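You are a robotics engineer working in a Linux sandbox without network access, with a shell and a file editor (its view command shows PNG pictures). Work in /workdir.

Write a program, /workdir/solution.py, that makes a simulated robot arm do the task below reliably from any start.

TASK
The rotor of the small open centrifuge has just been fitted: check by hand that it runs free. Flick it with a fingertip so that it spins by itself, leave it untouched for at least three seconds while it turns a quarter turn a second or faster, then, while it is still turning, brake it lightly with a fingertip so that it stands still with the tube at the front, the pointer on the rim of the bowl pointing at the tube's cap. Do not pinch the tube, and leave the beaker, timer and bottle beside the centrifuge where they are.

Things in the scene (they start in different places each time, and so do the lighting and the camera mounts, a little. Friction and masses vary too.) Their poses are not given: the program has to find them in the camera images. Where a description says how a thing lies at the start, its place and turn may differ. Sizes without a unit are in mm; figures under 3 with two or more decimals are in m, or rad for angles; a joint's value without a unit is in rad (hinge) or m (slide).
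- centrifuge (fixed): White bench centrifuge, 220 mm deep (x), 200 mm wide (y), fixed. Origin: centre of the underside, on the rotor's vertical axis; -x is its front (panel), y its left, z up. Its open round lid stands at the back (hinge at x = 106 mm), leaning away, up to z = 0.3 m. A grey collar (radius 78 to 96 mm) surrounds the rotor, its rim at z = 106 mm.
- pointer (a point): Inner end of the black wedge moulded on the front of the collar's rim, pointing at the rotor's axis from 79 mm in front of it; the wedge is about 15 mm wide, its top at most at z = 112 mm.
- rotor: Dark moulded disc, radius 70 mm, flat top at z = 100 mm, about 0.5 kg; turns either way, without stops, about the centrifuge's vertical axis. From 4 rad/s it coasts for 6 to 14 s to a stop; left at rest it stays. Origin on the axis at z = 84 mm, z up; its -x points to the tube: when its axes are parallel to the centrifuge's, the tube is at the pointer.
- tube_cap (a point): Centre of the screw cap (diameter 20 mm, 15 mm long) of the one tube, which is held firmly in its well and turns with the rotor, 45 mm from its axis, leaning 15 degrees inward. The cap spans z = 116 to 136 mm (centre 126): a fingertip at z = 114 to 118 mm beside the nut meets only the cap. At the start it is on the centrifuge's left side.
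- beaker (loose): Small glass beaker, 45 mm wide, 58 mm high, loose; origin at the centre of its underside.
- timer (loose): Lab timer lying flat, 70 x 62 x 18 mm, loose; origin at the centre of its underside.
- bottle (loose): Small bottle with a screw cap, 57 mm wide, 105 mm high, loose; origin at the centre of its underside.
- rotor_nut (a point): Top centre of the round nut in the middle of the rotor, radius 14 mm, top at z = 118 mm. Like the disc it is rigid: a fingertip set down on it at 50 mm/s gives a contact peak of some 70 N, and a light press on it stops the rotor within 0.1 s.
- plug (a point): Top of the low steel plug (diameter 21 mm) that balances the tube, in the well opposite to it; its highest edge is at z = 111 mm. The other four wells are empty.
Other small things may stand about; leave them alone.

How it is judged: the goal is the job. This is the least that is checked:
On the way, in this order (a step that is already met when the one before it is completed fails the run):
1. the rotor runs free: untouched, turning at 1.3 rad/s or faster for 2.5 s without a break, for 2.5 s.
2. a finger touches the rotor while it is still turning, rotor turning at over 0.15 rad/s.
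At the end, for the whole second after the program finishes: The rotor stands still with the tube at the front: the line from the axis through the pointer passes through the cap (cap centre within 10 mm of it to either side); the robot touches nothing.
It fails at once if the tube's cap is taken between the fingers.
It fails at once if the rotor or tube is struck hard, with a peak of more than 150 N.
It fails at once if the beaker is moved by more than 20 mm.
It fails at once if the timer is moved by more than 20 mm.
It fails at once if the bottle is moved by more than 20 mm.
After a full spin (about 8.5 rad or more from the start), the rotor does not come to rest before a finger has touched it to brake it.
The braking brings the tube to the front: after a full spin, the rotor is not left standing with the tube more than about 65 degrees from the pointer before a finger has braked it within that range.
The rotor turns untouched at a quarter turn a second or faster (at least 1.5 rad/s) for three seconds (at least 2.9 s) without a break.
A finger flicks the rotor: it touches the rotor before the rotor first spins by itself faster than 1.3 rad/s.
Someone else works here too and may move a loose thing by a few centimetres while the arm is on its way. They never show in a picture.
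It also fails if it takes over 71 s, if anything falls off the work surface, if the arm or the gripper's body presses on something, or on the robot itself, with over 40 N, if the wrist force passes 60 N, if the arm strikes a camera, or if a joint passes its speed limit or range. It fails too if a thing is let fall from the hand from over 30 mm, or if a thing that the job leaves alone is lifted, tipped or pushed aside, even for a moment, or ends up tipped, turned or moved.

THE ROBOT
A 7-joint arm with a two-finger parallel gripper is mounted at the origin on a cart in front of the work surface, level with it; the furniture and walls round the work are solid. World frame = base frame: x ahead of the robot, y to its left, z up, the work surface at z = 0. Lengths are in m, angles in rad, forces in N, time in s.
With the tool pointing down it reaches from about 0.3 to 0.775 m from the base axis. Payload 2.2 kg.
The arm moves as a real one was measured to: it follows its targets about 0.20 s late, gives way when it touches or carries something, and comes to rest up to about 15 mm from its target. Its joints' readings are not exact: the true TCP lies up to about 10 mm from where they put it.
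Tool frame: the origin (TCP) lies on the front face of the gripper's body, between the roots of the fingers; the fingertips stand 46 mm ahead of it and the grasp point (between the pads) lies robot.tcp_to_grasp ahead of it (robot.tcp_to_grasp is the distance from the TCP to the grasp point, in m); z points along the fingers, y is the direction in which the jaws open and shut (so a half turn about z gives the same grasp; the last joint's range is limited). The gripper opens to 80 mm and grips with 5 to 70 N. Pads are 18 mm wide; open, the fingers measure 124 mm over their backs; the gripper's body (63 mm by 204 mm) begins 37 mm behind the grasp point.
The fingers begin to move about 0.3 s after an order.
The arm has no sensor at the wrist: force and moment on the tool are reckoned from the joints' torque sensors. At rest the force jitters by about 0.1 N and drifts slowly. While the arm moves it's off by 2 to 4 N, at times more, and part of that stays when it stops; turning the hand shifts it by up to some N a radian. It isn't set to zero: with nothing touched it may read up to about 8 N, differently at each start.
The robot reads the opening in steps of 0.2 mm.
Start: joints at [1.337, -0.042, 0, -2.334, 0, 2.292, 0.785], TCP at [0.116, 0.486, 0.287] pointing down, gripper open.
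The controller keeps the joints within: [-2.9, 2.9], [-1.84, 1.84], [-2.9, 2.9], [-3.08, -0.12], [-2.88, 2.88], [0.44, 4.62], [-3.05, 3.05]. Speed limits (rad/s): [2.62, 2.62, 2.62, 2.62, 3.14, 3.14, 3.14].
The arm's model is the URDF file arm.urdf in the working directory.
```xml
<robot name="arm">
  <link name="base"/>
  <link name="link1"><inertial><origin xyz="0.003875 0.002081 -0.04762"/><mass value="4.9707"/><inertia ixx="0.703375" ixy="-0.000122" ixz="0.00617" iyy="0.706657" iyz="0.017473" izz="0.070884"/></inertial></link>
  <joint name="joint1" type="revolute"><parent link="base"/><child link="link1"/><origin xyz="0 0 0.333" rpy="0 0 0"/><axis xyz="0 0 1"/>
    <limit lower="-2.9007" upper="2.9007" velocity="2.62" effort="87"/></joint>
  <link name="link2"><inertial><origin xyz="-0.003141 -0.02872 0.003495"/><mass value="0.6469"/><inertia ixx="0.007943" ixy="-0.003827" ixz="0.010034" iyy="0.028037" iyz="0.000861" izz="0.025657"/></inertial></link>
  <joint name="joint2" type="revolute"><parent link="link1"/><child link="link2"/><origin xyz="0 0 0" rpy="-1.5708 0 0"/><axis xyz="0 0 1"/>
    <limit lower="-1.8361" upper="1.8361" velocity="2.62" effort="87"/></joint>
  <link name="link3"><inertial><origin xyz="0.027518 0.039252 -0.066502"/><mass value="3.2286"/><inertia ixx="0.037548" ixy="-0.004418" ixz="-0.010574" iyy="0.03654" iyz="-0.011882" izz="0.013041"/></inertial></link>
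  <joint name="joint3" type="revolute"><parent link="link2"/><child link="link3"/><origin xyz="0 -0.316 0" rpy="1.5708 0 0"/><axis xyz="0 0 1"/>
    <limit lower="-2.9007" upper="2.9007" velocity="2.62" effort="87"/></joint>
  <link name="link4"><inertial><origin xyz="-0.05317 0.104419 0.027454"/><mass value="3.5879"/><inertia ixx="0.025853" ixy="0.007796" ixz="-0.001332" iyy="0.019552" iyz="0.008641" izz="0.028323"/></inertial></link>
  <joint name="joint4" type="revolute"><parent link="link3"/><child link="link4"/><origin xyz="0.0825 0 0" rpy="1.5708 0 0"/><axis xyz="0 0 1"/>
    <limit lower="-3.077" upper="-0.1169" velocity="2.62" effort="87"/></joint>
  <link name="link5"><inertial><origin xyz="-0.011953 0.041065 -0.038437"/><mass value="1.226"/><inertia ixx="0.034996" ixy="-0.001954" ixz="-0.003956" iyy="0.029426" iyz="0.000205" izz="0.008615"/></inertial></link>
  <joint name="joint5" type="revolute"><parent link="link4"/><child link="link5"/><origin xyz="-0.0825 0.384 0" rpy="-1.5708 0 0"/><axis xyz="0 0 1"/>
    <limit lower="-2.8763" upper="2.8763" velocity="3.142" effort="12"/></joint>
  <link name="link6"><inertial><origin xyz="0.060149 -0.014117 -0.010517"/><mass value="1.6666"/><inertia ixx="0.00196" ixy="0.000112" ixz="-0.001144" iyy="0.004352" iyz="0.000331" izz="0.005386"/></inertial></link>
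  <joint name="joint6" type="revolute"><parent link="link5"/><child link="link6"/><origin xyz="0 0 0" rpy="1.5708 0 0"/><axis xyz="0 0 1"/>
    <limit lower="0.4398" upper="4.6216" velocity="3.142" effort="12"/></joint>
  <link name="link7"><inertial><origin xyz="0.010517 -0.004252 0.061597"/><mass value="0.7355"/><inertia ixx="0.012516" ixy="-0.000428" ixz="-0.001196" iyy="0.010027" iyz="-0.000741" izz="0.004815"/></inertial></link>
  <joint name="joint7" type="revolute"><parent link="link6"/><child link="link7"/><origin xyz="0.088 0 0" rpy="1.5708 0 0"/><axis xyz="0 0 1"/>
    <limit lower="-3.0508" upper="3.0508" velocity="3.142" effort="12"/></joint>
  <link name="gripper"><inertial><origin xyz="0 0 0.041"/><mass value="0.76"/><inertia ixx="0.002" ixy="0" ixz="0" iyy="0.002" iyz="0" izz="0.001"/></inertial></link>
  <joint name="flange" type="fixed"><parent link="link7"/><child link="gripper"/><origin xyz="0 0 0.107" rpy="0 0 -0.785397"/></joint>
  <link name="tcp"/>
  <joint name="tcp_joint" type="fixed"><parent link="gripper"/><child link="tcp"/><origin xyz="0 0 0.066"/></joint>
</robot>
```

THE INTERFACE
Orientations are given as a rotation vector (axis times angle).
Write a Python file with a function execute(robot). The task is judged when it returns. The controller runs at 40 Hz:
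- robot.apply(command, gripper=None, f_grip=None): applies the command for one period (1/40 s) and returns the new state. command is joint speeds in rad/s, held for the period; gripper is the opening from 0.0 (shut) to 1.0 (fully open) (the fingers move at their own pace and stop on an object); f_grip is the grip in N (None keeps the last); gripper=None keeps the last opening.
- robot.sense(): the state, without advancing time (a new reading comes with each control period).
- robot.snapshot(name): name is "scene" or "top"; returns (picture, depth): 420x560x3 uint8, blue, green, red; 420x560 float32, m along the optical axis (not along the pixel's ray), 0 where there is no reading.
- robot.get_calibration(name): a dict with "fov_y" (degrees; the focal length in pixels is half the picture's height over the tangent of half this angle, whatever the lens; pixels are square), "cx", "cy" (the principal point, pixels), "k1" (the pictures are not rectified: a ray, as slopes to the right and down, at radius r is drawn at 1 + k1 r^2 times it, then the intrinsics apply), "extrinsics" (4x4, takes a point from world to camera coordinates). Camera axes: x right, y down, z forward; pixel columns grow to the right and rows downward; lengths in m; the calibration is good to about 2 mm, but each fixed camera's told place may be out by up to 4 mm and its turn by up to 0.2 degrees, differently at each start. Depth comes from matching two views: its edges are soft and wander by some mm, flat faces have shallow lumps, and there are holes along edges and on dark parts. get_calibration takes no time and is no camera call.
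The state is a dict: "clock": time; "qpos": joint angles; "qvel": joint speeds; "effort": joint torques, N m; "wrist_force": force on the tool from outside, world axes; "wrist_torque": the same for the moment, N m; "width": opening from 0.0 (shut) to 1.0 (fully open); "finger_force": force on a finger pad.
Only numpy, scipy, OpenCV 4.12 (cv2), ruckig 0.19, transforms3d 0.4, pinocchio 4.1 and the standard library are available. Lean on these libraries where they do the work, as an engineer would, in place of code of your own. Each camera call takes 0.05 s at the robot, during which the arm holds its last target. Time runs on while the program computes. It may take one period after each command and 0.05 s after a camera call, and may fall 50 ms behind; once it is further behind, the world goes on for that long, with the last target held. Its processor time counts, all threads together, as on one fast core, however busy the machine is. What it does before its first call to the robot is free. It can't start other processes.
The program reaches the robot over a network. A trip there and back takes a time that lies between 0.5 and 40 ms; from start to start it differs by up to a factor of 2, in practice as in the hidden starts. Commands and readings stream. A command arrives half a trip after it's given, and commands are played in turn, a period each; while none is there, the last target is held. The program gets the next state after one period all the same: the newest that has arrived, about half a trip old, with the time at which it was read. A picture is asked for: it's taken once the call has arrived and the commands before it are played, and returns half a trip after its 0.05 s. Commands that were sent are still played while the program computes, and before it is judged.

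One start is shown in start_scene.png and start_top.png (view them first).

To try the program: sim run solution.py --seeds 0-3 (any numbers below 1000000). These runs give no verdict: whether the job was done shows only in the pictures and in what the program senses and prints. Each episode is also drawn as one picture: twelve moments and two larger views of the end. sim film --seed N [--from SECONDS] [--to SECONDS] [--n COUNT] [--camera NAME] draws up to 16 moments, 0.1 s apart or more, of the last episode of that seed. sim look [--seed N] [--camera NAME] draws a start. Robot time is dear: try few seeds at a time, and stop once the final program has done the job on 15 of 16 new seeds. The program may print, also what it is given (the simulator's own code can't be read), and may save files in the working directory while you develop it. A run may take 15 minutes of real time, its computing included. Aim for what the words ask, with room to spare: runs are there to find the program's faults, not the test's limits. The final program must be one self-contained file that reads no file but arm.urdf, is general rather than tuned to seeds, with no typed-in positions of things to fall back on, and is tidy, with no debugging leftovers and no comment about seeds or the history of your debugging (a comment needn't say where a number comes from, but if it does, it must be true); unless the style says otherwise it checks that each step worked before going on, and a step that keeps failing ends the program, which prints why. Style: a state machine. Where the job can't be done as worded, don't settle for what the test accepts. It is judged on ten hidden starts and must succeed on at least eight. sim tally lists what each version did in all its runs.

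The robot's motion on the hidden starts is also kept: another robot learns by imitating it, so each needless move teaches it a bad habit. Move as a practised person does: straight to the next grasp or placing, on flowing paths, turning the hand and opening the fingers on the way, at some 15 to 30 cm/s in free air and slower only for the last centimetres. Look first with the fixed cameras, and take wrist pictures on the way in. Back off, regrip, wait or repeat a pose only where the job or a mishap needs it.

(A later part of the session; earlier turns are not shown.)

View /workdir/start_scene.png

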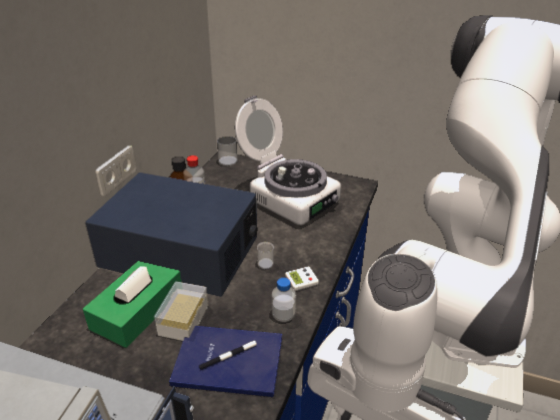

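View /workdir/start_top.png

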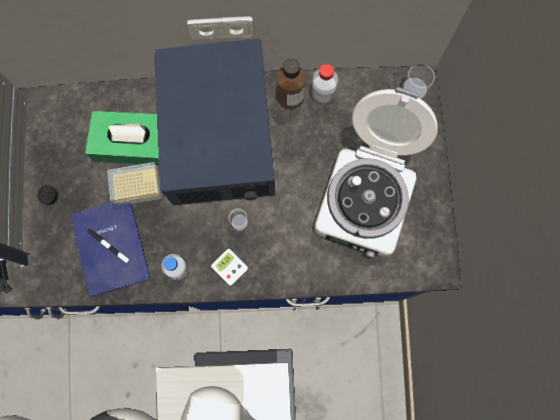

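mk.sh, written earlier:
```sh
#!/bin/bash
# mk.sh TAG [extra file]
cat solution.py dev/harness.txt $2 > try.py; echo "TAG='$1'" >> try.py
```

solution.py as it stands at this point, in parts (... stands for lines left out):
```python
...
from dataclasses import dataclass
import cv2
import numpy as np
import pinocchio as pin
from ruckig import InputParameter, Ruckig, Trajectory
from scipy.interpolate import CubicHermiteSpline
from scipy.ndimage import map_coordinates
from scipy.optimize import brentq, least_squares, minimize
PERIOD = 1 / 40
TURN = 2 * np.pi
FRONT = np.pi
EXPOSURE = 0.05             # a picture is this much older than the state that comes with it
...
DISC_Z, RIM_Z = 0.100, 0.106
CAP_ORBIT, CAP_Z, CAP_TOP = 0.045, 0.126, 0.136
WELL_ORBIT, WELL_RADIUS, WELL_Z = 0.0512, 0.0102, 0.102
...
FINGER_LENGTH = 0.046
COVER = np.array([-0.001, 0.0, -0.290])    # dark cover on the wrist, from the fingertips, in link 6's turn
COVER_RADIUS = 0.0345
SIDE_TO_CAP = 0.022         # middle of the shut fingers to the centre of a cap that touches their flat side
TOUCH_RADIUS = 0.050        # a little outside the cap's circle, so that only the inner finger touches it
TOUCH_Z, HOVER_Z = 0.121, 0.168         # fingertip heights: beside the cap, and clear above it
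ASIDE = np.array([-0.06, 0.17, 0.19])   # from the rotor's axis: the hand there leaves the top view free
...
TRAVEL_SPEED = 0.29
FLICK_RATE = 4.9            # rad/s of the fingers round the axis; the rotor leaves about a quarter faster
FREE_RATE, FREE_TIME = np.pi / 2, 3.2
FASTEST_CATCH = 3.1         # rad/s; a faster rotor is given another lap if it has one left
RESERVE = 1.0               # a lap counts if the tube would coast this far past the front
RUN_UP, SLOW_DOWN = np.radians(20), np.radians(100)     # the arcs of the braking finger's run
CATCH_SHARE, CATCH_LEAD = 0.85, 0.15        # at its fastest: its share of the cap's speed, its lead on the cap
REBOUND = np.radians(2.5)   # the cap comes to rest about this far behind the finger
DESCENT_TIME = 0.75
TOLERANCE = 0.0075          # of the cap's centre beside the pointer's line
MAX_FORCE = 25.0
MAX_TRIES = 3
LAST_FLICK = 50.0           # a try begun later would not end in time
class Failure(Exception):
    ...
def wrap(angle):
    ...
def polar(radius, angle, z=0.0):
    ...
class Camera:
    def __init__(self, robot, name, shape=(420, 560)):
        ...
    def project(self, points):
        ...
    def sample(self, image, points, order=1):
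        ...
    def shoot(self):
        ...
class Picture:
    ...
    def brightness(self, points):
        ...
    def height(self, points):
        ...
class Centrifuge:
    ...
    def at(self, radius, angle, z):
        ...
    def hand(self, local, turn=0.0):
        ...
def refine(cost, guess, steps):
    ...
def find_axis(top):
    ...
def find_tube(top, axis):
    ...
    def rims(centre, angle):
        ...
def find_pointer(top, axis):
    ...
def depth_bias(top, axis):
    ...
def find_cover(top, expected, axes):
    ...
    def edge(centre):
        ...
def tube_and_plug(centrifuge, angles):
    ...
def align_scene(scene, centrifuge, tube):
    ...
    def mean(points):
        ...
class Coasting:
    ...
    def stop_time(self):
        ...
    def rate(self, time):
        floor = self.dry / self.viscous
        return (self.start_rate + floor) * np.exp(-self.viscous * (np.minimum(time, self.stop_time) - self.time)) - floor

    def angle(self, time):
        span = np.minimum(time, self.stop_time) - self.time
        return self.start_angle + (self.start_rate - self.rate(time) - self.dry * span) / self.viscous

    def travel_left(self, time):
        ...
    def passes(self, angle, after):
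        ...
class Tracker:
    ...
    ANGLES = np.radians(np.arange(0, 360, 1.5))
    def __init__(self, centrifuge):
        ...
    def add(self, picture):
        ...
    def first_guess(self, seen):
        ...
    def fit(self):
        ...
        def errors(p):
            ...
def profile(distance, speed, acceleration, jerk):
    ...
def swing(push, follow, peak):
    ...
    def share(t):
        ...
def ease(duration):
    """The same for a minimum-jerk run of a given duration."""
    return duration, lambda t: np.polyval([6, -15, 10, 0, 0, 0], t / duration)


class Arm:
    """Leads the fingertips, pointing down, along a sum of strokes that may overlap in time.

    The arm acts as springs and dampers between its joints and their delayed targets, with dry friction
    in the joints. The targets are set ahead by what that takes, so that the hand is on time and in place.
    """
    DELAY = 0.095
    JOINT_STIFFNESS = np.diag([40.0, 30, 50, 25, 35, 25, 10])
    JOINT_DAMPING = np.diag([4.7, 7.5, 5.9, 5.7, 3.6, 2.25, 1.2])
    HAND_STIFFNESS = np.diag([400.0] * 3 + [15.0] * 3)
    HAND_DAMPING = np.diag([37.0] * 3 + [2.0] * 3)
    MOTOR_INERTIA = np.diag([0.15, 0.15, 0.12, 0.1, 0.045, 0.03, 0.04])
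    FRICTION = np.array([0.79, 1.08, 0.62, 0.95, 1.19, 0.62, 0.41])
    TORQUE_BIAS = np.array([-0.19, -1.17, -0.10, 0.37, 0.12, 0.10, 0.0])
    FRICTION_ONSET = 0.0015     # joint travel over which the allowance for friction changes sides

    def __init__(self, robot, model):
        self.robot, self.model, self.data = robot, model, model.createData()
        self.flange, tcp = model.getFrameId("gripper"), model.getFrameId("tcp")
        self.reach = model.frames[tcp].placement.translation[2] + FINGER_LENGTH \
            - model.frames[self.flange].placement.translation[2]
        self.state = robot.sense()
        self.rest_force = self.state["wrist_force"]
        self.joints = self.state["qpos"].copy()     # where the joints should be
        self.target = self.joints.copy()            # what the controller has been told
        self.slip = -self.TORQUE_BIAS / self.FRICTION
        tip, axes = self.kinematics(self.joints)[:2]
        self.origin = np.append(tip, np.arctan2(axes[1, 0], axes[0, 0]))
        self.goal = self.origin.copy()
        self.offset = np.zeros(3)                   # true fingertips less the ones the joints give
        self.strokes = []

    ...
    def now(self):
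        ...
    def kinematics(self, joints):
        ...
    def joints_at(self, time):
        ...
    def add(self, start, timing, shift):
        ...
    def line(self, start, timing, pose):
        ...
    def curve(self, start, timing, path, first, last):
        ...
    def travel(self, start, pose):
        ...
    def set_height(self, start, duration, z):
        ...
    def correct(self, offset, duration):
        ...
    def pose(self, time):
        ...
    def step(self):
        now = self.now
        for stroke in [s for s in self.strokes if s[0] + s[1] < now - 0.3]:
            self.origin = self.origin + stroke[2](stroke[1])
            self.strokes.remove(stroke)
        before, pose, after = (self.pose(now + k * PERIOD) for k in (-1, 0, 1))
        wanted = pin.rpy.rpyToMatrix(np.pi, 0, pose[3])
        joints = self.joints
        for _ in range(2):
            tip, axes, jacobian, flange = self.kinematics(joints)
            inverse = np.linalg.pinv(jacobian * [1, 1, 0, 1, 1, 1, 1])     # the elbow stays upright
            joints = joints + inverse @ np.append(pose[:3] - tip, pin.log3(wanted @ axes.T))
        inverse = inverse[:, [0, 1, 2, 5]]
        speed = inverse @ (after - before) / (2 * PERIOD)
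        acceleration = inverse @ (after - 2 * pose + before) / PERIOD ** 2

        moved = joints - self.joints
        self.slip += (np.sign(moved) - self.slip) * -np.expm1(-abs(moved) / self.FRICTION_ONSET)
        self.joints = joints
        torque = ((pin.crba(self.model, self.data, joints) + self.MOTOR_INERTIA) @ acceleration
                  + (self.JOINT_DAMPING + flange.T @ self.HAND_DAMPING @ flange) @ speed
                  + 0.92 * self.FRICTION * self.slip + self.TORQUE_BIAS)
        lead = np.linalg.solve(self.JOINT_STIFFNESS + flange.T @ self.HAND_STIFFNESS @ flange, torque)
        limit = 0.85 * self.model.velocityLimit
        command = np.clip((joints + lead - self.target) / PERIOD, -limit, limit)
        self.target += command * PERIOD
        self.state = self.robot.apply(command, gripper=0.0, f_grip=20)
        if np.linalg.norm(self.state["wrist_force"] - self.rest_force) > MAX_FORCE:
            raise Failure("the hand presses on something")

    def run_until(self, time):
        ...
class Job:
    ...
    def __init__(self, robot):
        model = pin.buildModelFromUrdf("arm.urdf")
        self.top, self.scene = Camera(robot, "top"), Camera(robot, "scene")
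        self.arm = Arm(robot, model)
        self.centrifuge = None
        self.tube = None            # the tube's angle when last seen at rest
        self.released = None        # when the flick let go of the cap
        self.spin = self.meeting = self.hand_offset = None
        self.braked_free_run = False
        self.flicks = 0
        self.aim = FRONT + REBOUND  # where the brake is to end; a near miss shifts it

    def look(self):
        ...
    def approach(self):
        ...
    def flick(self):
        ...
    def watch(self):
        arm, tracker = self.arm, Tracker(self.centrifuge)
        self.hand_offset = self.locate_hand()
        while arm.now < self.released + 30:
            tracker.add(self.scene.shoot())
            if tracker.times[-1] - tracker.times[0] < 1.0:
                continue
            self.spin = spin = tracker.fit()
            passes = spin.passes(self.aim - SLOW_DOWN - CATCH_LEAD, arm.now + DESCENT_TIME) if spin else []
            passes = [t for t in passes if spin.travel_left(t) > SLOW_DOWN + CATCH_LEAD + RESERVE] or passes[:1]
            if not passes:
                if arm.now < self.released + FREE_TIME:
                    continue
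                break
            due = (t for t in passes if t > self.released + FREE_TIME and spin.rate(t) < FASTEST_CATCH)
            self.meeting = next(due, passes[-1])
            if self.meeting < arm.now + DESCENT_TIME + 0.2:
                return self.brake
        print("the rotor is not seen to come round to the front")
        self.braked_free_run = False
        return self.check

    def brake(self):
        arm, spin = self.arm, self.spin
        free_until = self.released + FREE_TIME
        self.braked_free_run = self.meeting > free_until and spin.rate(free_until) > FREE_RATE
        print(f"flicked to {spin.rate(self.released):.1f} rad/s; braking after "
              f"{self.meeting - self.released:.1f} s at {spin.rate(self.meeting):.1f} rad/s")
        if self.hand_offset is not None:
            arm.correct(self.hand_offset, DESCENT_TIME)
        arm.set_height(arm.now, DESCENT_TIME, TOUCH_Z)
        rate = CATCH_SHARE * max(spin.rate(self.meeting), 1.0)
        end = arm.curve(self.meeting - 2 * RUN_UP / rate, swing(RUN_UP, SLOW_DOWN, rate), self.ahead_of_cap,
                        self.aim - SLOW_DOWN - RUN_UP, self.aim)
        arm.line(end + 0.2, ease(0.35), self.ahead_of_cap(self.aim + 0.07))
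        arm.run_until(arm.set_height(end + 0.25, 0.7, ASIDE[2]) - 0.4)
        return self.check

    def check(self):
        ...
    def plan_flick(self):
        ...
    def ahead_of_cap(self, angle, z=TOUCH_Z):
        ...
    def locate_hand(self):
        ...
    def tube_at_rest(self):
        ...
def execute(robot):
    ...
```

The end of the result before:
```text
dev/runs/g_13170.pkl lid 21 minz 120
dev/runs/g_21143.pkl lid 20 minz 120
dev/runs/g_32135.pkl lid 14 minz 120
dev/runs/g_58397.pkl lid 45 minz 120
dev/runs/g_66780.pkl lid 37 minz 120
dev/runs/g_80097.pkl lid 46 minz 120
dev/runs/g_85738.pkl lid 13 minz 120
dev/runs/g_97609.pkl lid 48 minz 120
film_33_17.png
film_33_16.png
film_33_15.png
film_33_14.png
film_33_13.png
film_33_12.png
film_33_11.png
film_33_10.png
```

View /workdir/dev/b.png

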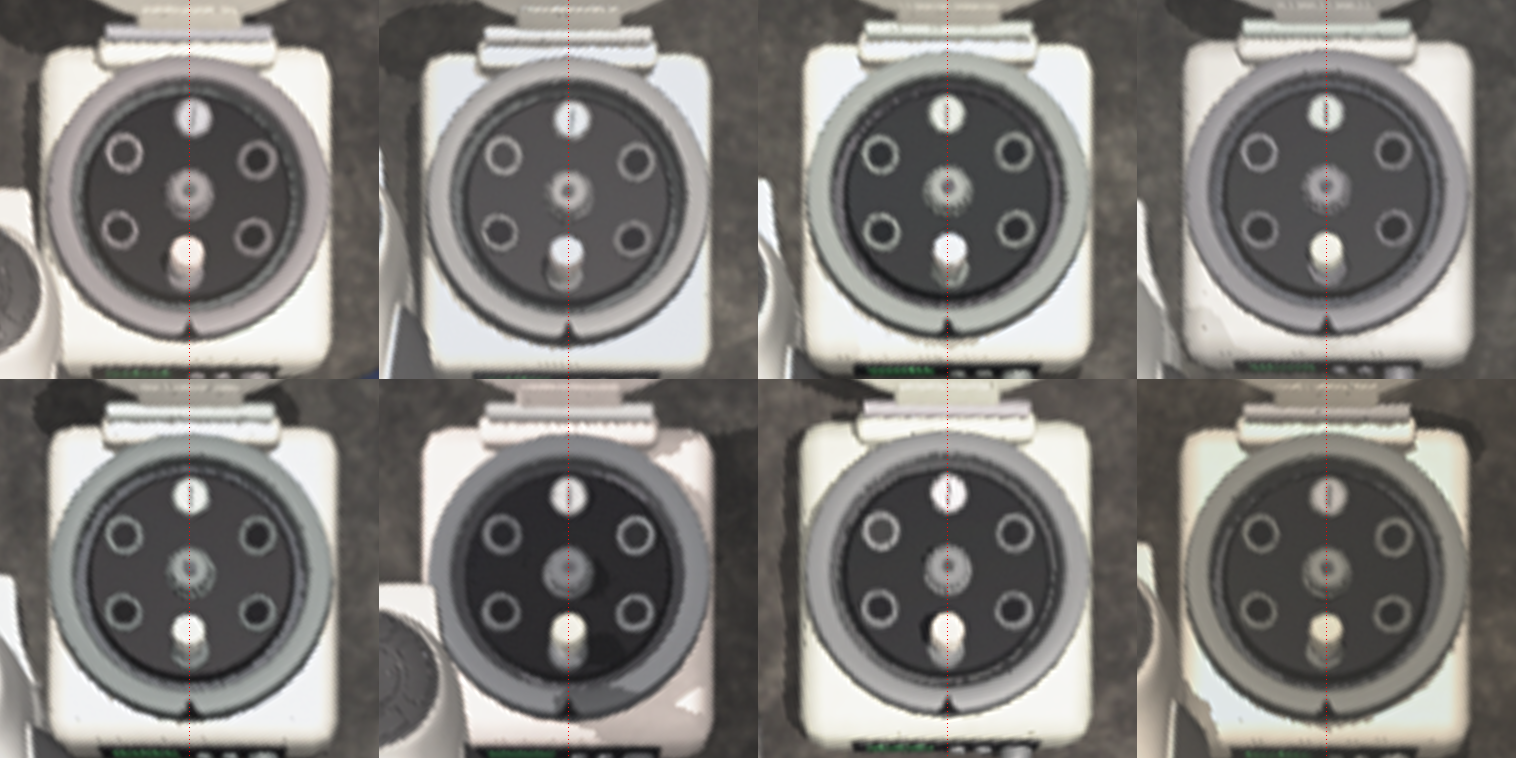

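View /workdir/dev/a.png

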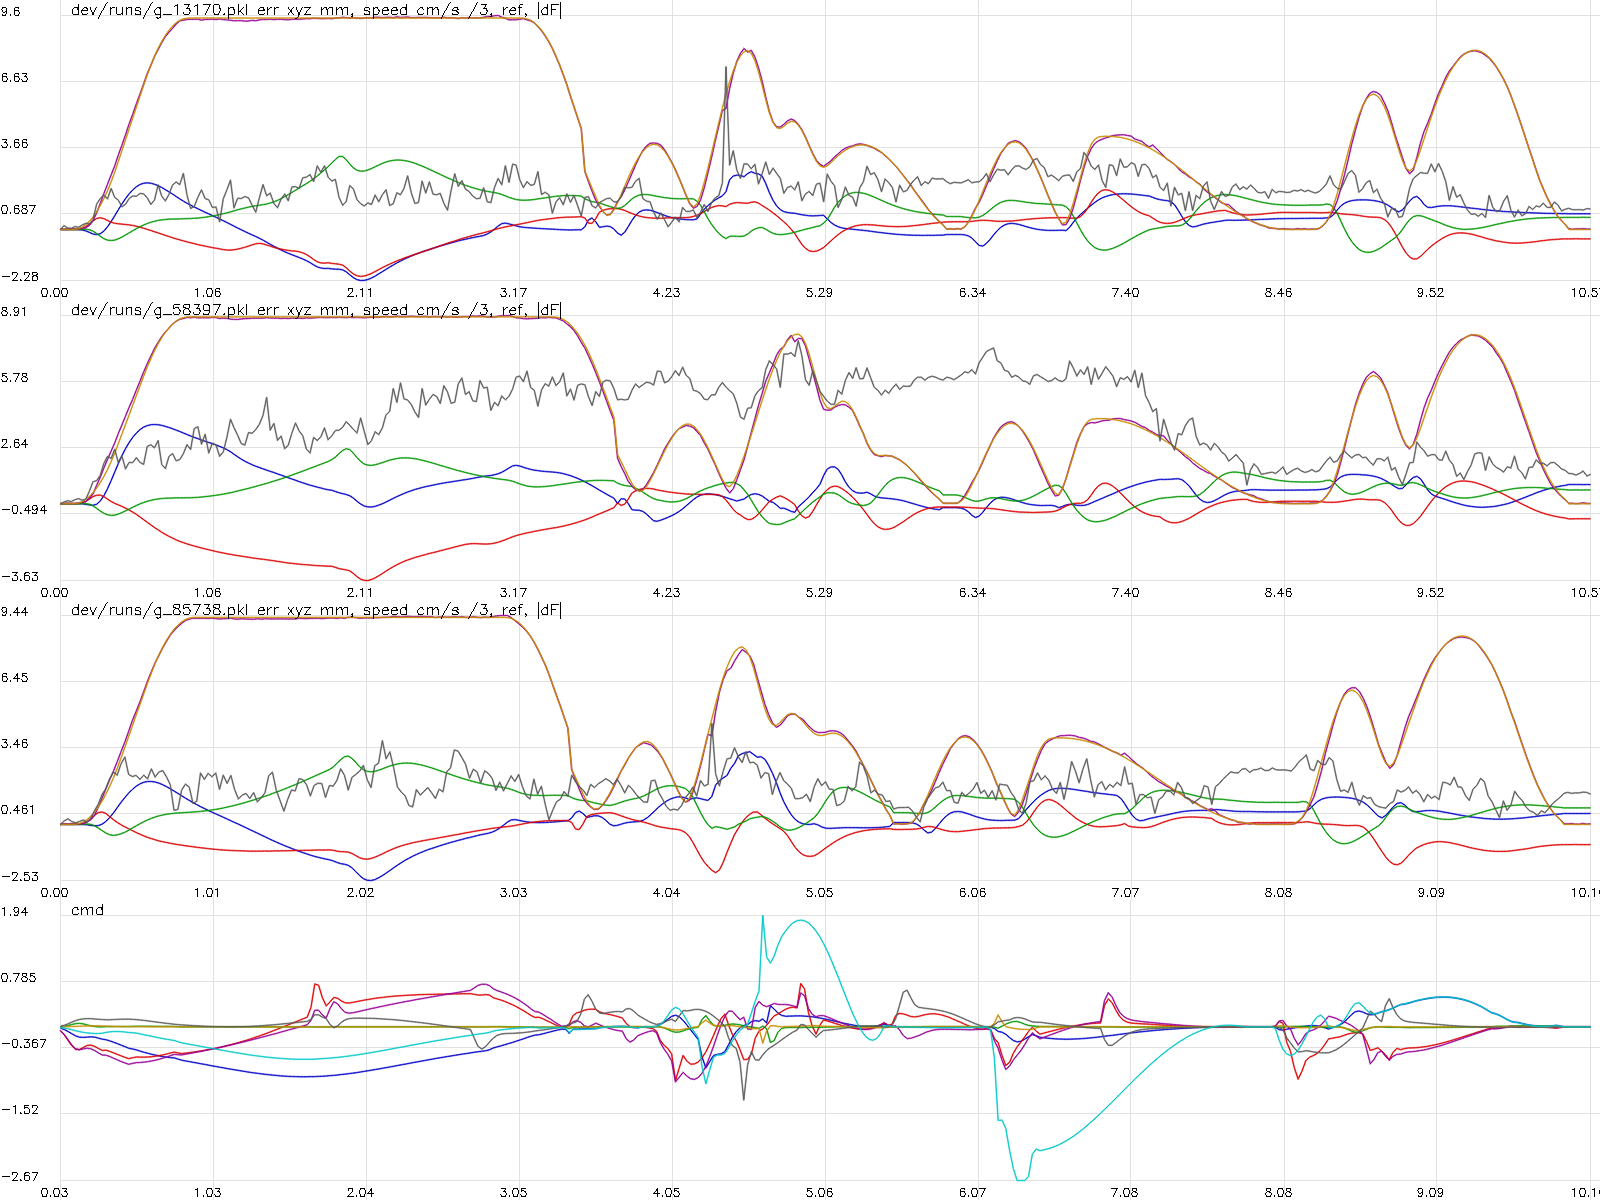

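```bash
cd /workdir; python - <<'E'
s=open('solution.py').read()
def rep(a,b):
    global s
    assert s.count(a)==1,a
    s=s.replace(a,b)
rep("        while arm.now < self.released + 30:\n","        give_up = self.released + FREE_TIME + 1\n        while arm.now < give_up:\n")
rep('''                if arm.now < self.released + FREE_TIME:
                    continue
                break
''','''                continue
            give_up = max(give_up, arm.now + 1)
''')
rep("max(spin.rate(self.meeting), 1.0)","max(spin.rate(self.meeting), 1.2)")
rep("        self.spin = self.meeting = self.hand_offset = None\n","""        self.spin = None            # the rotor's coasting since then
        self.meeting = None         # when the braking finger is to be at its fastest
        self.hand_offset = None
""")
rep("        self.joints = self.state[\"qpos\"].copy()     #","        self.joints = self.state[\"qpos\"].copy()     #")
rep("    def __init__(self, robot, model):\n        self.robot, self.model, self.data = robot, model, model.createData()",
"    def __init__(self, robot, model):\n        self.robot, self.model, self.data = robot, model, model.createData()")
rep('''        return (self.start_rate + floor) * np.exp(-self.viscous * (np.minimum(time, self.stop_time) - self.time)) - floor
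''','''        span = np.minimum(time, self.stop_time) - self.time
        return (self.start_rate + floor) * np.exp(-self.viscous * span) - floor
''')
rep("+ 0.92 * self.FRICTION * self.slip","+ self.FRICTION_SHARE * self.FRICTION * self.slip")
rep("    FRICTION_ONSET =","    FRICTION_SHARE = 0.92       # a little is left to hold the joints still\n    FRICTION_ONSET =")
open('solution.py','w').write(s)
E
cat solution.py
cat dev/post.txt > dev/exp.txt; cat >> dev/exp.txt <<'E'
_ap=Job.approach
def _ap2(s):
    global TOUCH_Z,FLICK_RATE
    x=s.centrifuge.axis[0];TOUCH_Z=.121;FLICK_RATE=4.9
    if s.flicks==0:
        if x<.463: TOUCH_Z=.15;print('FORCED miss')
        elif x<.49: FLICK_RATE=2.0;print('FORCED weak')
        else: s.aim+=.25;print('FORCED aim')
    elif x>.49 and s.flicks==1: s.aim=FRONT+REBOUND
    return _ap(s)
Job.approach=_ap2
E
dev/mk.sh h dev/exp.txt; sim run try.py --seeds 10-12 | grep -v -e drawn -e printed
```

```text
"""Spin the centrifuge's rotor with a fingertip, let it run, and brake it with the tube at the pointer.

LOOK      find the rotor's axis, the pointer and the tube in the top picture
APPROACH  shut the fingers and put their tips behind the cap; a picture of the wrist, taken on the
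          way in, shows how far the hand is from where the joints' readings put it
FLICK     sweep the cap along its circle, then rise clear
WATCH     follow the cap in the scene pictures and predict when it passes the front
BRAKE     run ahead of the cap, let it meet the side of a fingertip and slow it down to the pointer
CHECK     draw the hand aside and measure where the tube stands; after a miss, back to APPROACH

Angles round the rotor are counted in the centrifuge's frame: 0 is the back, pi/2 its left, pi the front.
"""
from dataclasses import dataclass

import cv2
import numpy as np
import pinocchio as pin
from ruckig import InputParameter, Ruckig, Trajectory
from scipy.interpolate import CubicHermiteSpline
from scipy.ndimage import map_coordinates
from scipy.optimize import brentq, least_squares, minimize

PERIOD = 1 / 40
TURN = 2 * np.pi
FRONT = np.pi
EXPOSURE = 0.05             # a picture is this much older than the state that comes with it

# Centrifuge
DISC_Z, RIM_Z = 0.100, 0.106
CAP_ORBIT, CAP_Z, CAP_TOP = 0.045, 0.126, 0.136
WELL_ORBIT, WELL_RADIUS, WELL_Z = 0.0512, 0.0102, 0.102

# Hand
FINGER_LENGTH = 0.046
COVER = np.array([-0.001, 0.0, -0.290])    # dark cover on the wrist, from the fingertips, in link 6's turn
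COVER_RADIUS = 0.0345
SIDE_TO_CAP = 0.022         # middle of the shut fingers to the centre of a cap that touches their flat side
TOUCH_RADIUS = 0.050        # a little outside the cap's circle, so that only the inner finger touches it
TOUCH_Z, HOVER_Z = 0.121, 0.168         # fingertip heights: beside the cap, and clear above it
ASIDE = np.array([-0.06, 0.17, 0.19])   # from the rotor's axis: the hand there leaves the top view free

# Job
TRAVEL_SPEED = 0.29
FLICK_RATE = 4.9            # rad/s of the fingers round the axis; the rotor leaves about a quarter faster
FREE_RATE, FREE_TIME = np.pi / 2, 3.2
FASTEST_CATCH = 3.1         # rad/s; a faster rotor is given another lap if it has one left
RESERVE = 1.0               # a lap counts if the tube would coast this far past the front
RUN_UP, SLOW_DOWN = np.radians(20), np.radians(100)     # the arcs of the braking finger's run
CATCH_SHARE, CATCH_LEAD = 0.85, 0.15        # at its fastest: its share of the cap's speed, its lead on the cap
REBOUND = np.radians(2.5)   # the cap comes to rest about this far behind the finger
DESCENT_TIME = 0.75
TOLERANCE = 0.0075          # of the cap's centre beside the pointer's line
MAX_FORCE = 25.0
MAX_TRIES = 3
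LAST_FLICK = 50.0           # a try begun later would not end in time


class Failure(Exception):
    """A step that cannot be made to work."""


def wrap(angle):
    return (angle + np.pi) % TURN - np.pi


def polar(radius, angle, z=0.0):
    return np.stack(np.broadcast_arrays(radius * np.cos(angle), radius * np.sin(angle), z), axis=-1)


# ---------------------------------------------------------------------------------------- seeing

class Camera:
    def __init__(self, robot, name, shape=(420, 560)):
        self.robot, self.name = robot, name
        calibration = robot.get_calibration(name)
        self.focal = shape[0] / 2 / np.tan(np.radians(calibration["fov_y"]) / 2)
        self.centre = np.array([calibration["cx"], calibration["cy"]])
        self.k1 = calibration["k1"]
        pose = np.linalg.inv(calibration["extrinsics"])
        self.axes, self.position = pose[:3, :3], pose[:3, 3]
        pixels = np.indices(shape, dtype=float)[::-1].reshape(2, -1).T
        slopes = cv2.undistortPoints(((pixels - self.centre) / self.focal)[:, None], np.eye(3),
                                     np.array([self.k1, 0, 0, 0]))
        self.rays = np.dstack([slopes.reshape(*shape, 2), np.ones(shape)]) @ self.axes.T

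    def project(self, points):
        local = (points - self.position) @ self.axes
        slopes = local[..., :2] / local[..., 2:]
        return self.centre + self.focal * slopes * (1 + self.k1 * (slopes ** 2).sum(-1, keepdims=True))

    def sample(self, image, points, order=1):
        """The image's values where the world points are drawn."""
        pixels = self.project(points)
        return map_coordinates(image, [pixels[..., 1], pixels[..., 0]], order=order, prefilter=False)

    def shoot(self):
        colour, depth = self.robot.snapshot(self.name)
        grey = cv2.cvtColor(colour, cv2.COLOR_BGR2GRAY).astype(np.float32)
        return Picture(self, grey, depth, self.robot.sense()["clock"] - EXPOSURE)


@dataclass
class Picture:
    camera: Camera
    grey: np.ndarray
    depth: np.ndarray
    time: float

    def brightness(self, points):
        return self.camera.sample(self.grey, points)

    def height(self, points):
        """Height of the surface that is seen in the direction of each point; NaN in holes."""
        camera = self.camera
        depth = camera.sample(self.depth, points, order=0)
        rise = camera.sample(camera.rays[..., 2], points, order=0)
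        return np.where(depth > 0, camera.position[2] + depth * rise, np.nan)


@dataclass
class Centrifuge:
    axis: np.ndarray
    yaw: float

    def at(self, radius, angle, z):
        return self.axis + polar(radius, angle + self.yaw, z)

    def hand(self, local, turn=0.0):
        """The hand's pose (fingertips, yaw) from a point and a turn in the centrifuge's frame."""
        return np.append(self.axis + pin.rpy.rpyToMatrix(0, 0, self.yaw) @ local, self.yaw + turn)


def refine(cost, guess, steps):
    simplex = guess + np.vstack([np.zeros(len(guess)), np.diag(steps)])
    return minimize(cost, guess, method="Nelder-Mead",
                    options=dict(initial_simplex=simplex, xatol=5e-5, fatol=1.0)).x


def find_axis(top):
    """The rotor's axis, roughly: a dark disc with a bright nut and collar, at the right height."""
    cell = 0.003
    x, y = np.meshgrid(np.arange(0.2, 0.9, cell), np.arange(-0.7, 0.7, cell), indexing="ij")
    grid = np.stack([x, y, np.full_like(x, RIM_Z)], axis=-1)
    radius = np.hypot(*np.mgrid[-31:32, -31:32]) * cell
    inside = (radius < 0.093).astype(np.float32)
    template = ((radius < 0.014) | (radius > 0.080)).astype(np.float32)
    level = cv2.filter2D((abs(top.height(grid) - DISC_Z) < 0.015).astype(np.float32), -1, inside / inside.sum())
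    match = cv2.matchTemplate(top.brightness(grid), template, cv2.TM_CCOEFF_NORMED, mask=inside)
    score = np.pad(np.nan_to_num(match, posinf=0, neginf=0), 31) * (level > 0.7)
    best = np.unravel_index(score.argmax(), score.shape)
    if score[best] < 0.4:
        raise Failure("no centrifuge in the top picture")
    return grid[best] * [1, 1, 0]


def find_tube(top, axis):
    """The rotor's exact axis and the tube's direction in the world, from the empty wells' bright rims."""
    circle = np.linspace(0, TURN, 20, endpoint=False)
    rim, middle = polar(WELL_RADIUS, circle), polar(0.004, circle)
    empty = np.radians([60, 120, 240, 300])

    def rims(centre, angle):
        wells = (centre + polar(WELL_ORBIT, np.add.outer(angle, empty), WELL_Z))[..., None, :]
        return (top.brightness(wells + rim) - top.brightness(wells + middle)).mean((-1, -2))

    angles = np.radians(np.arange(0, 180, 2))
    angle = angles[rims(axis, angles).argmax()]
    x, y, angle = refine(lambda p: -rims(np.array([p[0], p[1], 0]), p[2]),
                         np.array([axis[0], axis[1], angle]), [0.002, 0.002, 0.03])
    axis = np.array([x, y, 0])
    tube, plug = (np.nanmean(top.height(axis + polar(CAP_ORBIT, a, CAP_TOP) + middle))
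                  for a in (angle, angle + np.pi))
    if rims(axis, angle) < 12 or not abs(tube - plug) > 0.008:
        raise Failure("cannot make out the rotor's wells and the tube")
    return axis, angle if tube > plug else angle + np.pi


def find_pointer(top, axis):
    """The pointer's direction in the world: a narrow dark mark on the collar."""
    angles = np.radians(np.arange(0, 360, 0.5))
    collar = top.brightness(axis + polar(np.arange(0.085, 0.0925, 0.001)[:, None], angles, 0.109)).mean(0)
    dip = 1 - collar / np.minimum(np.roll(collar, 14), np.roll(collar, -14))
    best = dip.argmax()
    if dip[best] < 0.25:
        raise Failure("cannot make out the pointer")
    near = np.arange(-10, 11)
    weights = np.clip(dip.take(best + near, mode="wrap") - 0.3 * dip[best], 0, None)
    return angles[best] + np.radians(0.5) * np.average(near, weights=weights)


def depth_bias(top, axis):
    """How much too high the top camera sees the rotor's flat top."""
    disc = axis + polar(np.arange(0.024, 0.066, 0.003)[:, None], np.linspace(0, TURN, 120), DISC_Z)
    return np.nanmedian(top.height(disc)) - DISC_Z


def find_cover(top, expected, axes):
    """Centre of the dark, slanted cover on the wrist, or None if it is not near the expected place."""
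    slant = axes @ np.array([[1, 0, 0], [0, 1, 0], [0.25, 0, 1]])
    outline = np.radians(np.arange(55, 306, 5))     # the rest of it curves away out of sight
    inner, outer = (polar(COVER_RADIUS + step, outline) @ slant.T for step in (-0.0015, 0.0015))
    face = polar(np.arange(0.006, 0.023, 0.003)[:, None], np.linspace(0, TURN, 50)).reshape(-1, 3) @ slant.T

    def edge(centre):
        centre = centre[..., None, :]
        return np.tanh((top.brightness(centre + outer) - top.brightness(centre + inner)) / 80).mean(-1)

    shifts = np.mgrid[-12:13, -12:13, :1].reshape(3, -1).T * 0.0015
    centre = expected + shifts[edge(expected + shifts).argmax()]
    centre[:2] = refine(lambda p: -edge(np.append(p, centre[2])), centre[:2], [0.001, 0.001])
    rise = np.nanmean(top.height(centre + face)) - centre[2]
    if edge(centre) < 0.3 or not abs(rise) < 0.02:
        return None
    sight = top.camera.position - centre
    return centre + sight * rise / sight[2]


def tube_and_plug(centrifuge, angles):
    """Points up the middle of the tube, and on the plug, for each angle of the rotor."""
    z = np.array([0.105, 0.112, 0.119, 0.126, 0.132])
    radius = np.append(CAP_ORBIT + (CAP_Z - z) * np.tan(np.radians(15)), [-WELL_ORBIT] * 2)
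    return centrifuge.at(radius, np.asarray(angles)[..., None], np.append(z, [0.104, 0.108]))


def align_scene(scene, centrifuge, tube):
    """Shift the scene camera's principal point so that it sees the rotor where the top camera does."""
    camera, circle = scene.camera, np.linspace(0, TURN, 16, endpoint=False)
    wells = centrifuge.at(WELL_ORBIT, tube + np.radians([60, 120, 240, 300]), WELL_Z)[:, None]
    rims = (wells + polar(WELL_RADIUS, circle)).reshape(-1, 3)
    solids = np.vstack([tube_and_plug(centrifuge, tube), centrifuge.at(0, 0, np.array([0.108, 0.114]))])
    dark = centrifuge.at(0.066, np.linspace(0, TURN, 60), DISC_Z)
    shifts = np.mgrid[-16:17, -16:17].reshape(2, -1).T / 4

    def mean(points):
        pixels = camera.project(points) + shifts[:, None]
        return map_coordinates(scene.grey, [pixels[..., 1], pixels[..., 0]], order=1).mean(-1)

    camera.centre += shifts[(mean(solids) + mean(rims) - mean(dark)).argmax()]


@dataclass
class Coasting:
    """A rotor that slows down by dry + viscous * rate."""
    time: float
    start_angle: float
    start_rate: float
    dry: float
    viscous: float

    @property
    def stop_time(self):
        return self.time + np.log1p(self.viscous * self.start_rate / self.dry) / self.viscous

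    def rate(self, time):
        floor = self.dry / self.viscous
        span = np.minimum(time, self.stop_time) - self.time
        return (self.start_rate + floor) * np.exp(-self.viscous * span) - floor

    def angle(self, time):
        span = np.minimum(time, self.stop_time) - self.time
        return self.start_angle + (self.start_rate - self.rate(time) - self.dry * span) / self.viscous

    def travel_left(self, time):
        return self.angle(self.stop_time) - self.angle(time)

    def passes(self, angle, after):
        """The times at which the tube will come by this angle."""
        first = self.angle(after) + (angle - self.angle(after)) % TURN
        return [brentq(lambda t: self.angle(t) - a, after, self.stop_time)
                for a in np.arange(first, self.angle(self.stop_time), TURN)]


class Tracker:
    """Follows the turning rotor in scene pictures taken while the arm stands still."""
    ANGLES = np.radians(np.arange(0, 360, 1.5))

    def __init__(self, centrifuge):
        self.points = tube_and_plug(centrifuge, self.ANGLES)
        self.times, self.scores = [], []
        self.spin = None

    def add(self, picture):
        smooth = cv2.GaussianBlur(np.sqrt(picture.grey), (0, 0), 1.3)
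        self.times.append(picture.time)
        self.scores.append(picture.camera.sample(smooth, self.points).mean(-1))

    def first_guess(self, seen):
        """The rate at which the doubled angles line up best."""
        spans = np.array(self.times) - self.times[0]
        rates = np.arange(0.1, 12, 0.05)
        phasors = np.exp(2j * (seen - rates[:, None] * spans + 0.25 * spans ** 2)).mean(axis=1)
        best = abs(phasors).argmax()
        return Coasting(self.times[0], np.angle(phasors[best]) / 2, rates[best], 0.4, 0.04)

    def fit(self):
        """The rotor's motion, or None if it is not seen to coast."""
        times = np.array(self.times)
        scores = self.scores - np.median(self.scores, axis=0)
        seen, strength = self.ANGLES[scores.argmax(axis=1)], scores.max(axis=1)
        if np.median(strength) < 0.3:
            return None
        # The plug may be taken for the tube: fit the angle up to half turns, and settle those by vote.
        guess = self.spin or self.first_guess(seen)
        angles = guess.angle(times) + wrap(2 * (seen - guess.angle(times))) / 2
        if np.average(np.cos(angles - seen), weights=strength ** 2) < 0:
            angles += np.pi

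        def errors(p):
            spin = Coasting(times[0], *p)
            return np.append(spin.angle(times) - angles, 10 * (spin.viscous - 0.1 * spin.dry))

        fit = least_squares(errors, [angles[0], guess.start_rate, guess.dry, guess.viscous], loss="soft_l1",
                            f_scale=0.05, xtol=1e-4, bounds=([-np.inf, 0, 0.15, 0.002], [np.inf, 15, 2, 0.5]))
        self.spin = Coasting(times[0], *fit.x) if np.median(abs(fit.fun)) < 0.15 else None
        return self.spin


# ---------------------------------------------------------------------------------------- moving

def profile(distance, speed, acceleration, jerk):
    """A smooth run from rest to rest: (duration, the share of the distance covered after a time)."""
    request = InputParameter(1)
    request.current_position, request.target_position = [0.0], [distance]
    request.max_velocity, request.max_acceleration, request.max_jerk = [speed], [acceleration], [jerk]
    trajectory = Trajectory(1)
    Ruckig(1).calculate(request, trajectory)
< truncated lines 327-371 >
...joints.copy()            # what the controller has been told
        self.slip = -self.TORQUE_BIAS / self.FRICTION
        tip, axes = self.kinematics(self.joints)[:2]
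        self.origin = np.append(tip, np.arctan2(axes[1, 0], axes[0, 0]))
        self.goal = self.origin.copy()
        self.offset = np.zeros(3)                   # true fingertips less the ones the joints give
        self.strokes = []

    @property
    def now(self):
        """The time at which the next command takes effect."""
        return self.robot.sense()["clock"] + PERIOD + self.DELAY

    def kinematics(self, joints):
        """Fingertips, hand's axes, and the Jacobians of the fingertips and of the flange."""
        jacobian = pin.computeFrameJacobian(self.model, self.data, joints, self.flange, pin.LOCAL_WORLD_ALIGNED)
        flange = pin.updateFramePlacement(self.model, self.data, self.flange)
        lever = flange.rotation[:, 2] * self.reach
        at_tip = np.vstack([jacobian[:3] - pin.skew(lever) @ jacobian[3:], jacobian[3:]])
        return flange.translation + lever, flange.rotation.copy(), at_tip, jacobian

    def joints_at(self, time):
        """The joints' readings at a time since the last command."""
        states = self.state, self.robot.sense()
        return CubicHermiteSpline(*([s[key] for s in states] for key in ("clock", "qpos", "qvel")))(time)

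    def add(self, start, timing, shift):
        """Add a stroke that has moved the hand by shift(share); returns the time of its end."""
        duration, share = timing
        self.strokes.append((start, duration, lambda t: shift(share(t))))
        self.goal = self.goal + shift(1.0)
        return start + duration

    def line(self, start, timing, pose):
        way = pose - self.goal
        return self.add(start, timing, lambda share: share * way)

    def curve(self, start, timing, path, first, last):
        """A stroke shaped like the poses path(first) to path(last)."""
        return self.add(start, timing, lambda share: path(first + share * (last - first)) - path(first))

    def travel(self, start, pose):
        distance = np.linalg.norm((pose - self.goal) * [1, 1, 1, 0.2])
        return self.line(start, profile(distance, TRAVEL_SPEED, 0.6, 2.0), pose)

    def set_height(self, start, duration, z):
        return self.line(start, ease(duration), np.array([*self.goal[:2], z, self.goal[3]]))

    def correct(self, offset, duration):
        """Allow from now on for this offset of the true fingertips."""
        change = np.append(self.offset - offset, 0)
        self.add(self.now, ease(duration), lambda share: share * change)
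        self.goal, self.offset = self.goal - change, offset

    def pose(self, time):
        return self.origin + sum(shift(np.clip(time - start, 0, duration))
                                 for start, duration, shift in self.strokes)

    def step(self):
        now = self.now
        for stroke in [s for s in self.strokes if s[0] + s[1] < now - 0.3]:
            self.origin = self.origin + stroke[2](stroke[1])
            self.strokes.remove(stroke)
        before, pose, after = (self.pose(now + k * PERIOD) for k in (-1, 0, 1))
        wanted = pin.rpy.rpyToMatrix(np.pi, 0, pose[3])
        joints = self.joints
        for _ in range(2):
            tip, axes, jacobian, flange = self.kinematics(joints)
            inverse = np.linalg.pinv(jacobian * [1, 1, 0, 1, 1, 1, 1])     # the elbow stays upright
            joints = joints + inverse @ np.append(pose[:3] - tip, pin.log3(wanted @ axes.T))
        inverse = inverse[:, [0, 1, 2, 5]]
        speed = inverse @ (after - before) / (2 * PERIOD)
        acceleration = inverse @ (after - 2 * pose + before) / PERIOD ** 2

        moved = joints - self.joints
        self.slip += (np.sign(moved) - self.slip) * -np.expm1(-abs(moved) / self.FRICTION_ONSET)
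        self.joints = joints
        torque = ((pin.crba(self.model, self.data, joints) + self.MOTOR_INERTIA) @ acceleration
                  + (self.JOINT_DAMPING + flange.T @ self.HAND_DAMPING @ flange) @ speed
                  + self.FRICTION_SHARE * self.FRICTION * self.slip + self.TORQUE_BIAS)
        lead = np.linalg.solve(self.JOINT_STIFFNESS + flange.T @ self.HAND_STIFFNESS @ flange, torque)
        limit = 0.85 * self.model.velocityLimit
        command = np.clip((joints + lead - self.target) / PERIOD, -limit, limit)
        self.target += command * PERIOD
        self.state = self.robot.apply(command, gripper=0.0, f_grip=20)
        if np.linalg.norm(self.state["wrist_force"] - self.rest_force) > MAX_FORCE:
            raise Failure("the hand presses on something")

    def run_until(self, time):
        while self.now < time + PERIOD:
            self.step()


# ---------------------------------------------------------------------------------------- the job

class Job:
    """Each state is a method that returns the next one, or None when the job is done."""

    def __init__(self, robot):
        model = pin.buildModelFromUrdf("arm.urdf")
        self.top, self.scene = Camera(robot, "top"), Camera(robot, "scene")
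        self.arm = Arm(robot, model)
        self.centrifuge = None
        self.tube = None            # the tube's angle when last seen at rest
        self.released = None        # when the flick let go of the cap
        self.spin = None            # the rotor's coasting since then
        self.meeting = None         # when the braking finger is to be at its fastest
        self.hand_offset = None
        self.braked_free_run = False
        self.flicks = 0
        self.aim = FRONT + REBOUND  # where the brake is to end; a near miss shifts it

    def look(self):
        for tries_left in reversed(range(MAX_TRIES)):
            try:
                picture = self.top.shoot()
                axis = find_axis(picture)
                self.top.position[2] -= depth_bias(picture, axis)
                axis, tube = find_tube(picture, axis)
                self.centrifuge = Centrifuge(axis, wrap(find_pointer(picture, axis) - FRONT))
                break
            except Failure:
                if not tries_left:
                    raise
        self.tube = (tube - self.centrifuge.yaw) % TURN
        align_scene(self.scene.shoot(), self.centrifuge, self.tube)
        print(f"centrifuge at {axis[:2].round(3)}, turned {np.degrees(self.centrifuge.yaw):.0f} deg; "
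              f"tube at {np.degrees(self.tube):.0f} deg")
        return self.approach

    def approach(self):
        if self.flicks == MAX_TRIES or self.arm.now > LAST_FLICK:
            raise Failure(f"no free run braked at the front after {self.flicks} flicks")
        arm = self.arm
        first, _, turn = self.plan_flick()
        above = self.centrifuge.hand(polar(TOUCH_RADIUS, first, HOVER_Z), turn)
        arm.run_until(arm.travel(arm.now, above) - 0.3)
        for _ in range(MAX_TRIES):
            offset = self.locate_hand()
            if offset is not None:
                arm.correct(offset, 0.45)
                arm.run_until(arm.set_height(arm.now, DESCENT_TIME, TOUCH_Z) - 0.2)
                return self.flick
            arm.run_until(arm.now + 0.2)
        raise Failure("cannot make out the wrist in the top picture")

    def flick(self):
        arm = self.arm
        first, fastest, _ = self.plan_flick()
        follow, rate = np.radians(45), FLICK_RATE * 1.1 ** self.flicks
        end = arm.curve(arm.now, swing(fastest - first, follow, rate),
                        lambda angle: self.centrifuge.hand(polar(TOUCH_RADIUS, angle)), first, fastest + follow)
        self.released = end - 2 * follow / rate
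        self.flicks += 1
        arm.set_height(self.released, 0.6, HOVER_Z)
        ready = self.ahead_of_cap(self.aim - SLOW_DOWN - RUN_UP, HOVER_Z)
        arm.run_until(arm.line(self.released + 0.15, ease(max(0.9, abs(ready[3] - arm.goal[3]))), ready))
        return self.watch

    def watch(self):
        arm, tracker = self.arm, Tracker(self.centrifuge)
        self.hand_offset = self.locate_hand()
        give_up = self.released + FREE_TIME + 1
        while arm.now < give_up:
            tracker.add(self.scene.shoot())
            if tracker.times[-1] - tracker.times[0] < 1.0:
                continue
            self.spin = spin = tracker.fit()
            passes = spin.passes(self.aim - SLOW_DOWN - CATCH_LEAD, arm.now + DESCENT_TIME) if spin else []
            passes = [t for t in passes if spin.travel_left(t) > SLOW_DOWN + CATCH_LEAD + RESERVE] or passes[:1]
            if not passes:
                continue
            give_up = max(give_up, arm.now + 1)
            due = (t for t in passes if t > self.released + FREE_TIME and spin.rate(t) < FASTEST_CATCH)
            self.meeting = next(due, passes[-1])
            if self.meeting < arm.now + DESCENT_TIME + 0.2:
                return self.brake
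        print("the rotor is not seen to come round to the front")
        self.braked_free_run = False
        return self.check

    def brake(self):
        arm, spin = self.arm, self.spin
        free_until = self.released + FREE_TIME
        self.braked_free_run = self.meeting > free_until and spin.rate(free_until) > FREE_RATE
        print(f"flicked to {spin.rate(self.released):.1f} rad/s; braking after "
              f"{self.meeting - self.released:.1f} s at {spin.rate(self.meeting):.1f} rad/s")
        if self.hand_offset is not None:
            arm.correct(self.hand_offset, DESCENT_TIME)
        arm.set_height(arm.now, DESCENT_TIME, TOUCH_Z)
        rate = CATCH_SHARE * max(spin.rate(self.meeting), 1.2)
        end = arm.curve(self.meeting - 2 * RUN_UP / rate, swing(RUN_UP, SLOW_DOWN, rate), self.ahead_of_cap,
                        self.aim - SLOW_DOWN - RUN_UP, self.aim)
        arm.line(end + 0.2, ease(0.35), self.ahead_of_cap(self.aim + 0.07))
        arm.run_until(arm.set_height(end + 0.25, 0.7, ASIDE[2]) - 0.4)
        return self.check

    def check(self):
        arm, centrifuge = self.arm, self.centrifuge
        arm.run_until(arm.travel(arm.now, np.append(centrifuge.axis + ASIDE, arm.goal[3])))
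        self.tube = self.tube_at_rest()
        error = wrap(self.tube - FRONT)
        print(f"the tube stands {np.degrees(error):.1f} deg past the pointer")
        if self.braked_free_run and abs(error) < np.arcsin(TOLERANCE / CAP_ORBIT):
            return None
        if self.braked_free_run and abs(error) < 0.4:
            self.aim -= error / 2
        return self.approach

    def plan_flick(self):
        """Where the fingers start and where they are fastest, and the hand's turn.

        The cap leaves the flat side of the fingers squarely. With the tube at the back or on the right
        it is swept on to the left, since a hand turned there would reach the lid.
        """
        tube = self.tube if self.tube < np.radians(200) else self.tube - TURN
        square = max(tube + np.radians(28), np.pi / 2)
        return tube - np.radians(42), square - np.radians(6), wrap(2 * square - np.pi) / 2

    def ahead_of_cap(self, angle, z=TOUCH_Z):
        """The hand's pose with the cap, at this angle, against the flat side of the fingers."""
        turn = np.pi / 2 + 0.8 * (angle - FRONT)
        return self.centrifuge.hand(polar(TOUCH_RADIUS, angle, z) - polar(SIDE_TO_CAP, turn), turn)

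    def locate_hand(self):
        """The true fingertips less the ones the joints give, or None if the wrist is not made out."""
        picture = self.top.shoot()
        joints = self.arm.joints_at(picture.time)
        tip, axes = self.arm.kinematics(joints)[:2]
        axes = axes @ pin.rpy.rpyToMatrix(0, 0, np.pi / 4 - joints[6])
        expected = tip + axes @ COVER
        seen = find_cover(picture, expected, axes)
        return None if seen is None else seen - expected

    def tube_at_rest(self):
        """The tube's angle, once two top pictures agree on it."""
        previous, deadline = None, self.arm.now + 15
        while self.arm.now < deadline:
            try:
                angle = find_tube(self.top.shoot(), self.centrifuge.axis)[1]
            except Failure:
                angle = None
            if None not in (angle, previous) and abs(wrap(angle - previous)) < 0.015:
                return (angle - self.centrifuge.yaw) % TURN
            previous = angle
            self.arm.run_until(self.arm.now + 0.15)
        raise Failure("the rotor is not seen to stand still")


def execute(robot):
    state = Job(robot).look
    try:
        while state:
            state = state()
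        print("done: the rotor ran free and stands with the tube at the pointer")
    except Failure as failure:
        print(f"stopped in {state.__name__}: {failure}")
seed 10: ran (24.94 s, 0.19 s of it while the program computed)
  peaks (forces smoothed over 0.04 s; joint_speed as a share of its limit): {'wrist_N': 3.13, 'joint_speed': 0.65}
    centrifuge at [ 0.459 -0.367], turned -28 deg; tube at 131 deg
    FORCED miss
      offset [ 0.6 -0.8  0.1]
      offset [ 0.2 -0.3  1. ]
    the rotor is not seen to come round to the front
    the tube stands -48.8 deg past the pointer
      offset [ 0.3 -0.7  1. ]
      offset [ 0.4 -0.4  0.2]
      n 52 bad 0 strength 3.27 res 0.031 vote 1.00 dry 0.43
    flicked to 6.9 rad/s; braking after 6.2 s at 2.9 rad/s
    the tube stands -4.0 deg past the pointer
    done: the rotor ran free and stands with the tube at the pointer
    file h_13170 end 23.56
seed 11: ran (30.92 s, 0.16 s of it while the program computed)
  peaks (forces smoothed over 0.04 s; joint_speed as a share of its limit): {'wrist_N': 3.5, 'joint_speed': 0.62}
    centrifuge at [ 0.467 -0.384], turned -36 deg; tube at 51 deg
    FORCED weak
      offset [-5.9  0.6 -0.1]
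      offset [-5.  -1.2 -1.7]
    the rotor is not seen to come round to the front
    the tube stands 124.5 deg past the pointer
      offset [-5.2  0.9  0.3]
      offset [-5.3 -1.  -1. ]
      n 98 bad 0 strength 4.90 res 0.026 vote 1.00 dry 0.34
    flicked to 7.3 rad/s; braking after 8.8 s at 2.8 rad/s
    the tube stands 1.1 deg past the pointer
    done: the rotor ran free and stands with the tube at the pointer
    file h_80097 end 29.57
seed 12: ran (35.86 s, 0.17 s of it while the program computed)
  peaks (forces smoothed over 0.04 s; joint_speed as a share of its limit): {'wrist_N': 4.2, 'joint_speed': 0.65}
    centrifuge at [ 0.514 -0.303], turned -32 deg; tube at 71 deg
    FORCED aim
      offset [-1.2  0.6 -1.2]
      offset [-1.3  0.8 -0.1]
      n 78 bad 0 strength 3.92 res 0.029 vote 1.00 dry 0.26
    flicked to 6.1 rad/s; braking after 8.3 s at 3.0 rad/s
    the tube stands 14.1 deg past the pointer
      offset [-1.1  1.  -0.2]
      offset [-1.1  0.8 -0.7]
      n 96 bad 0 strength 3.65 res 0.031 vote 1.00 dry 0.26
    flicked to 6.2 rad/s; braking after 9.6 s at 2.5 rad/s
    the tube stands 0.4 deg past the pointer
    done: the rotor ran free and stands with the tube at the pointer
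    file h_66780 end 34.49
3 run
```

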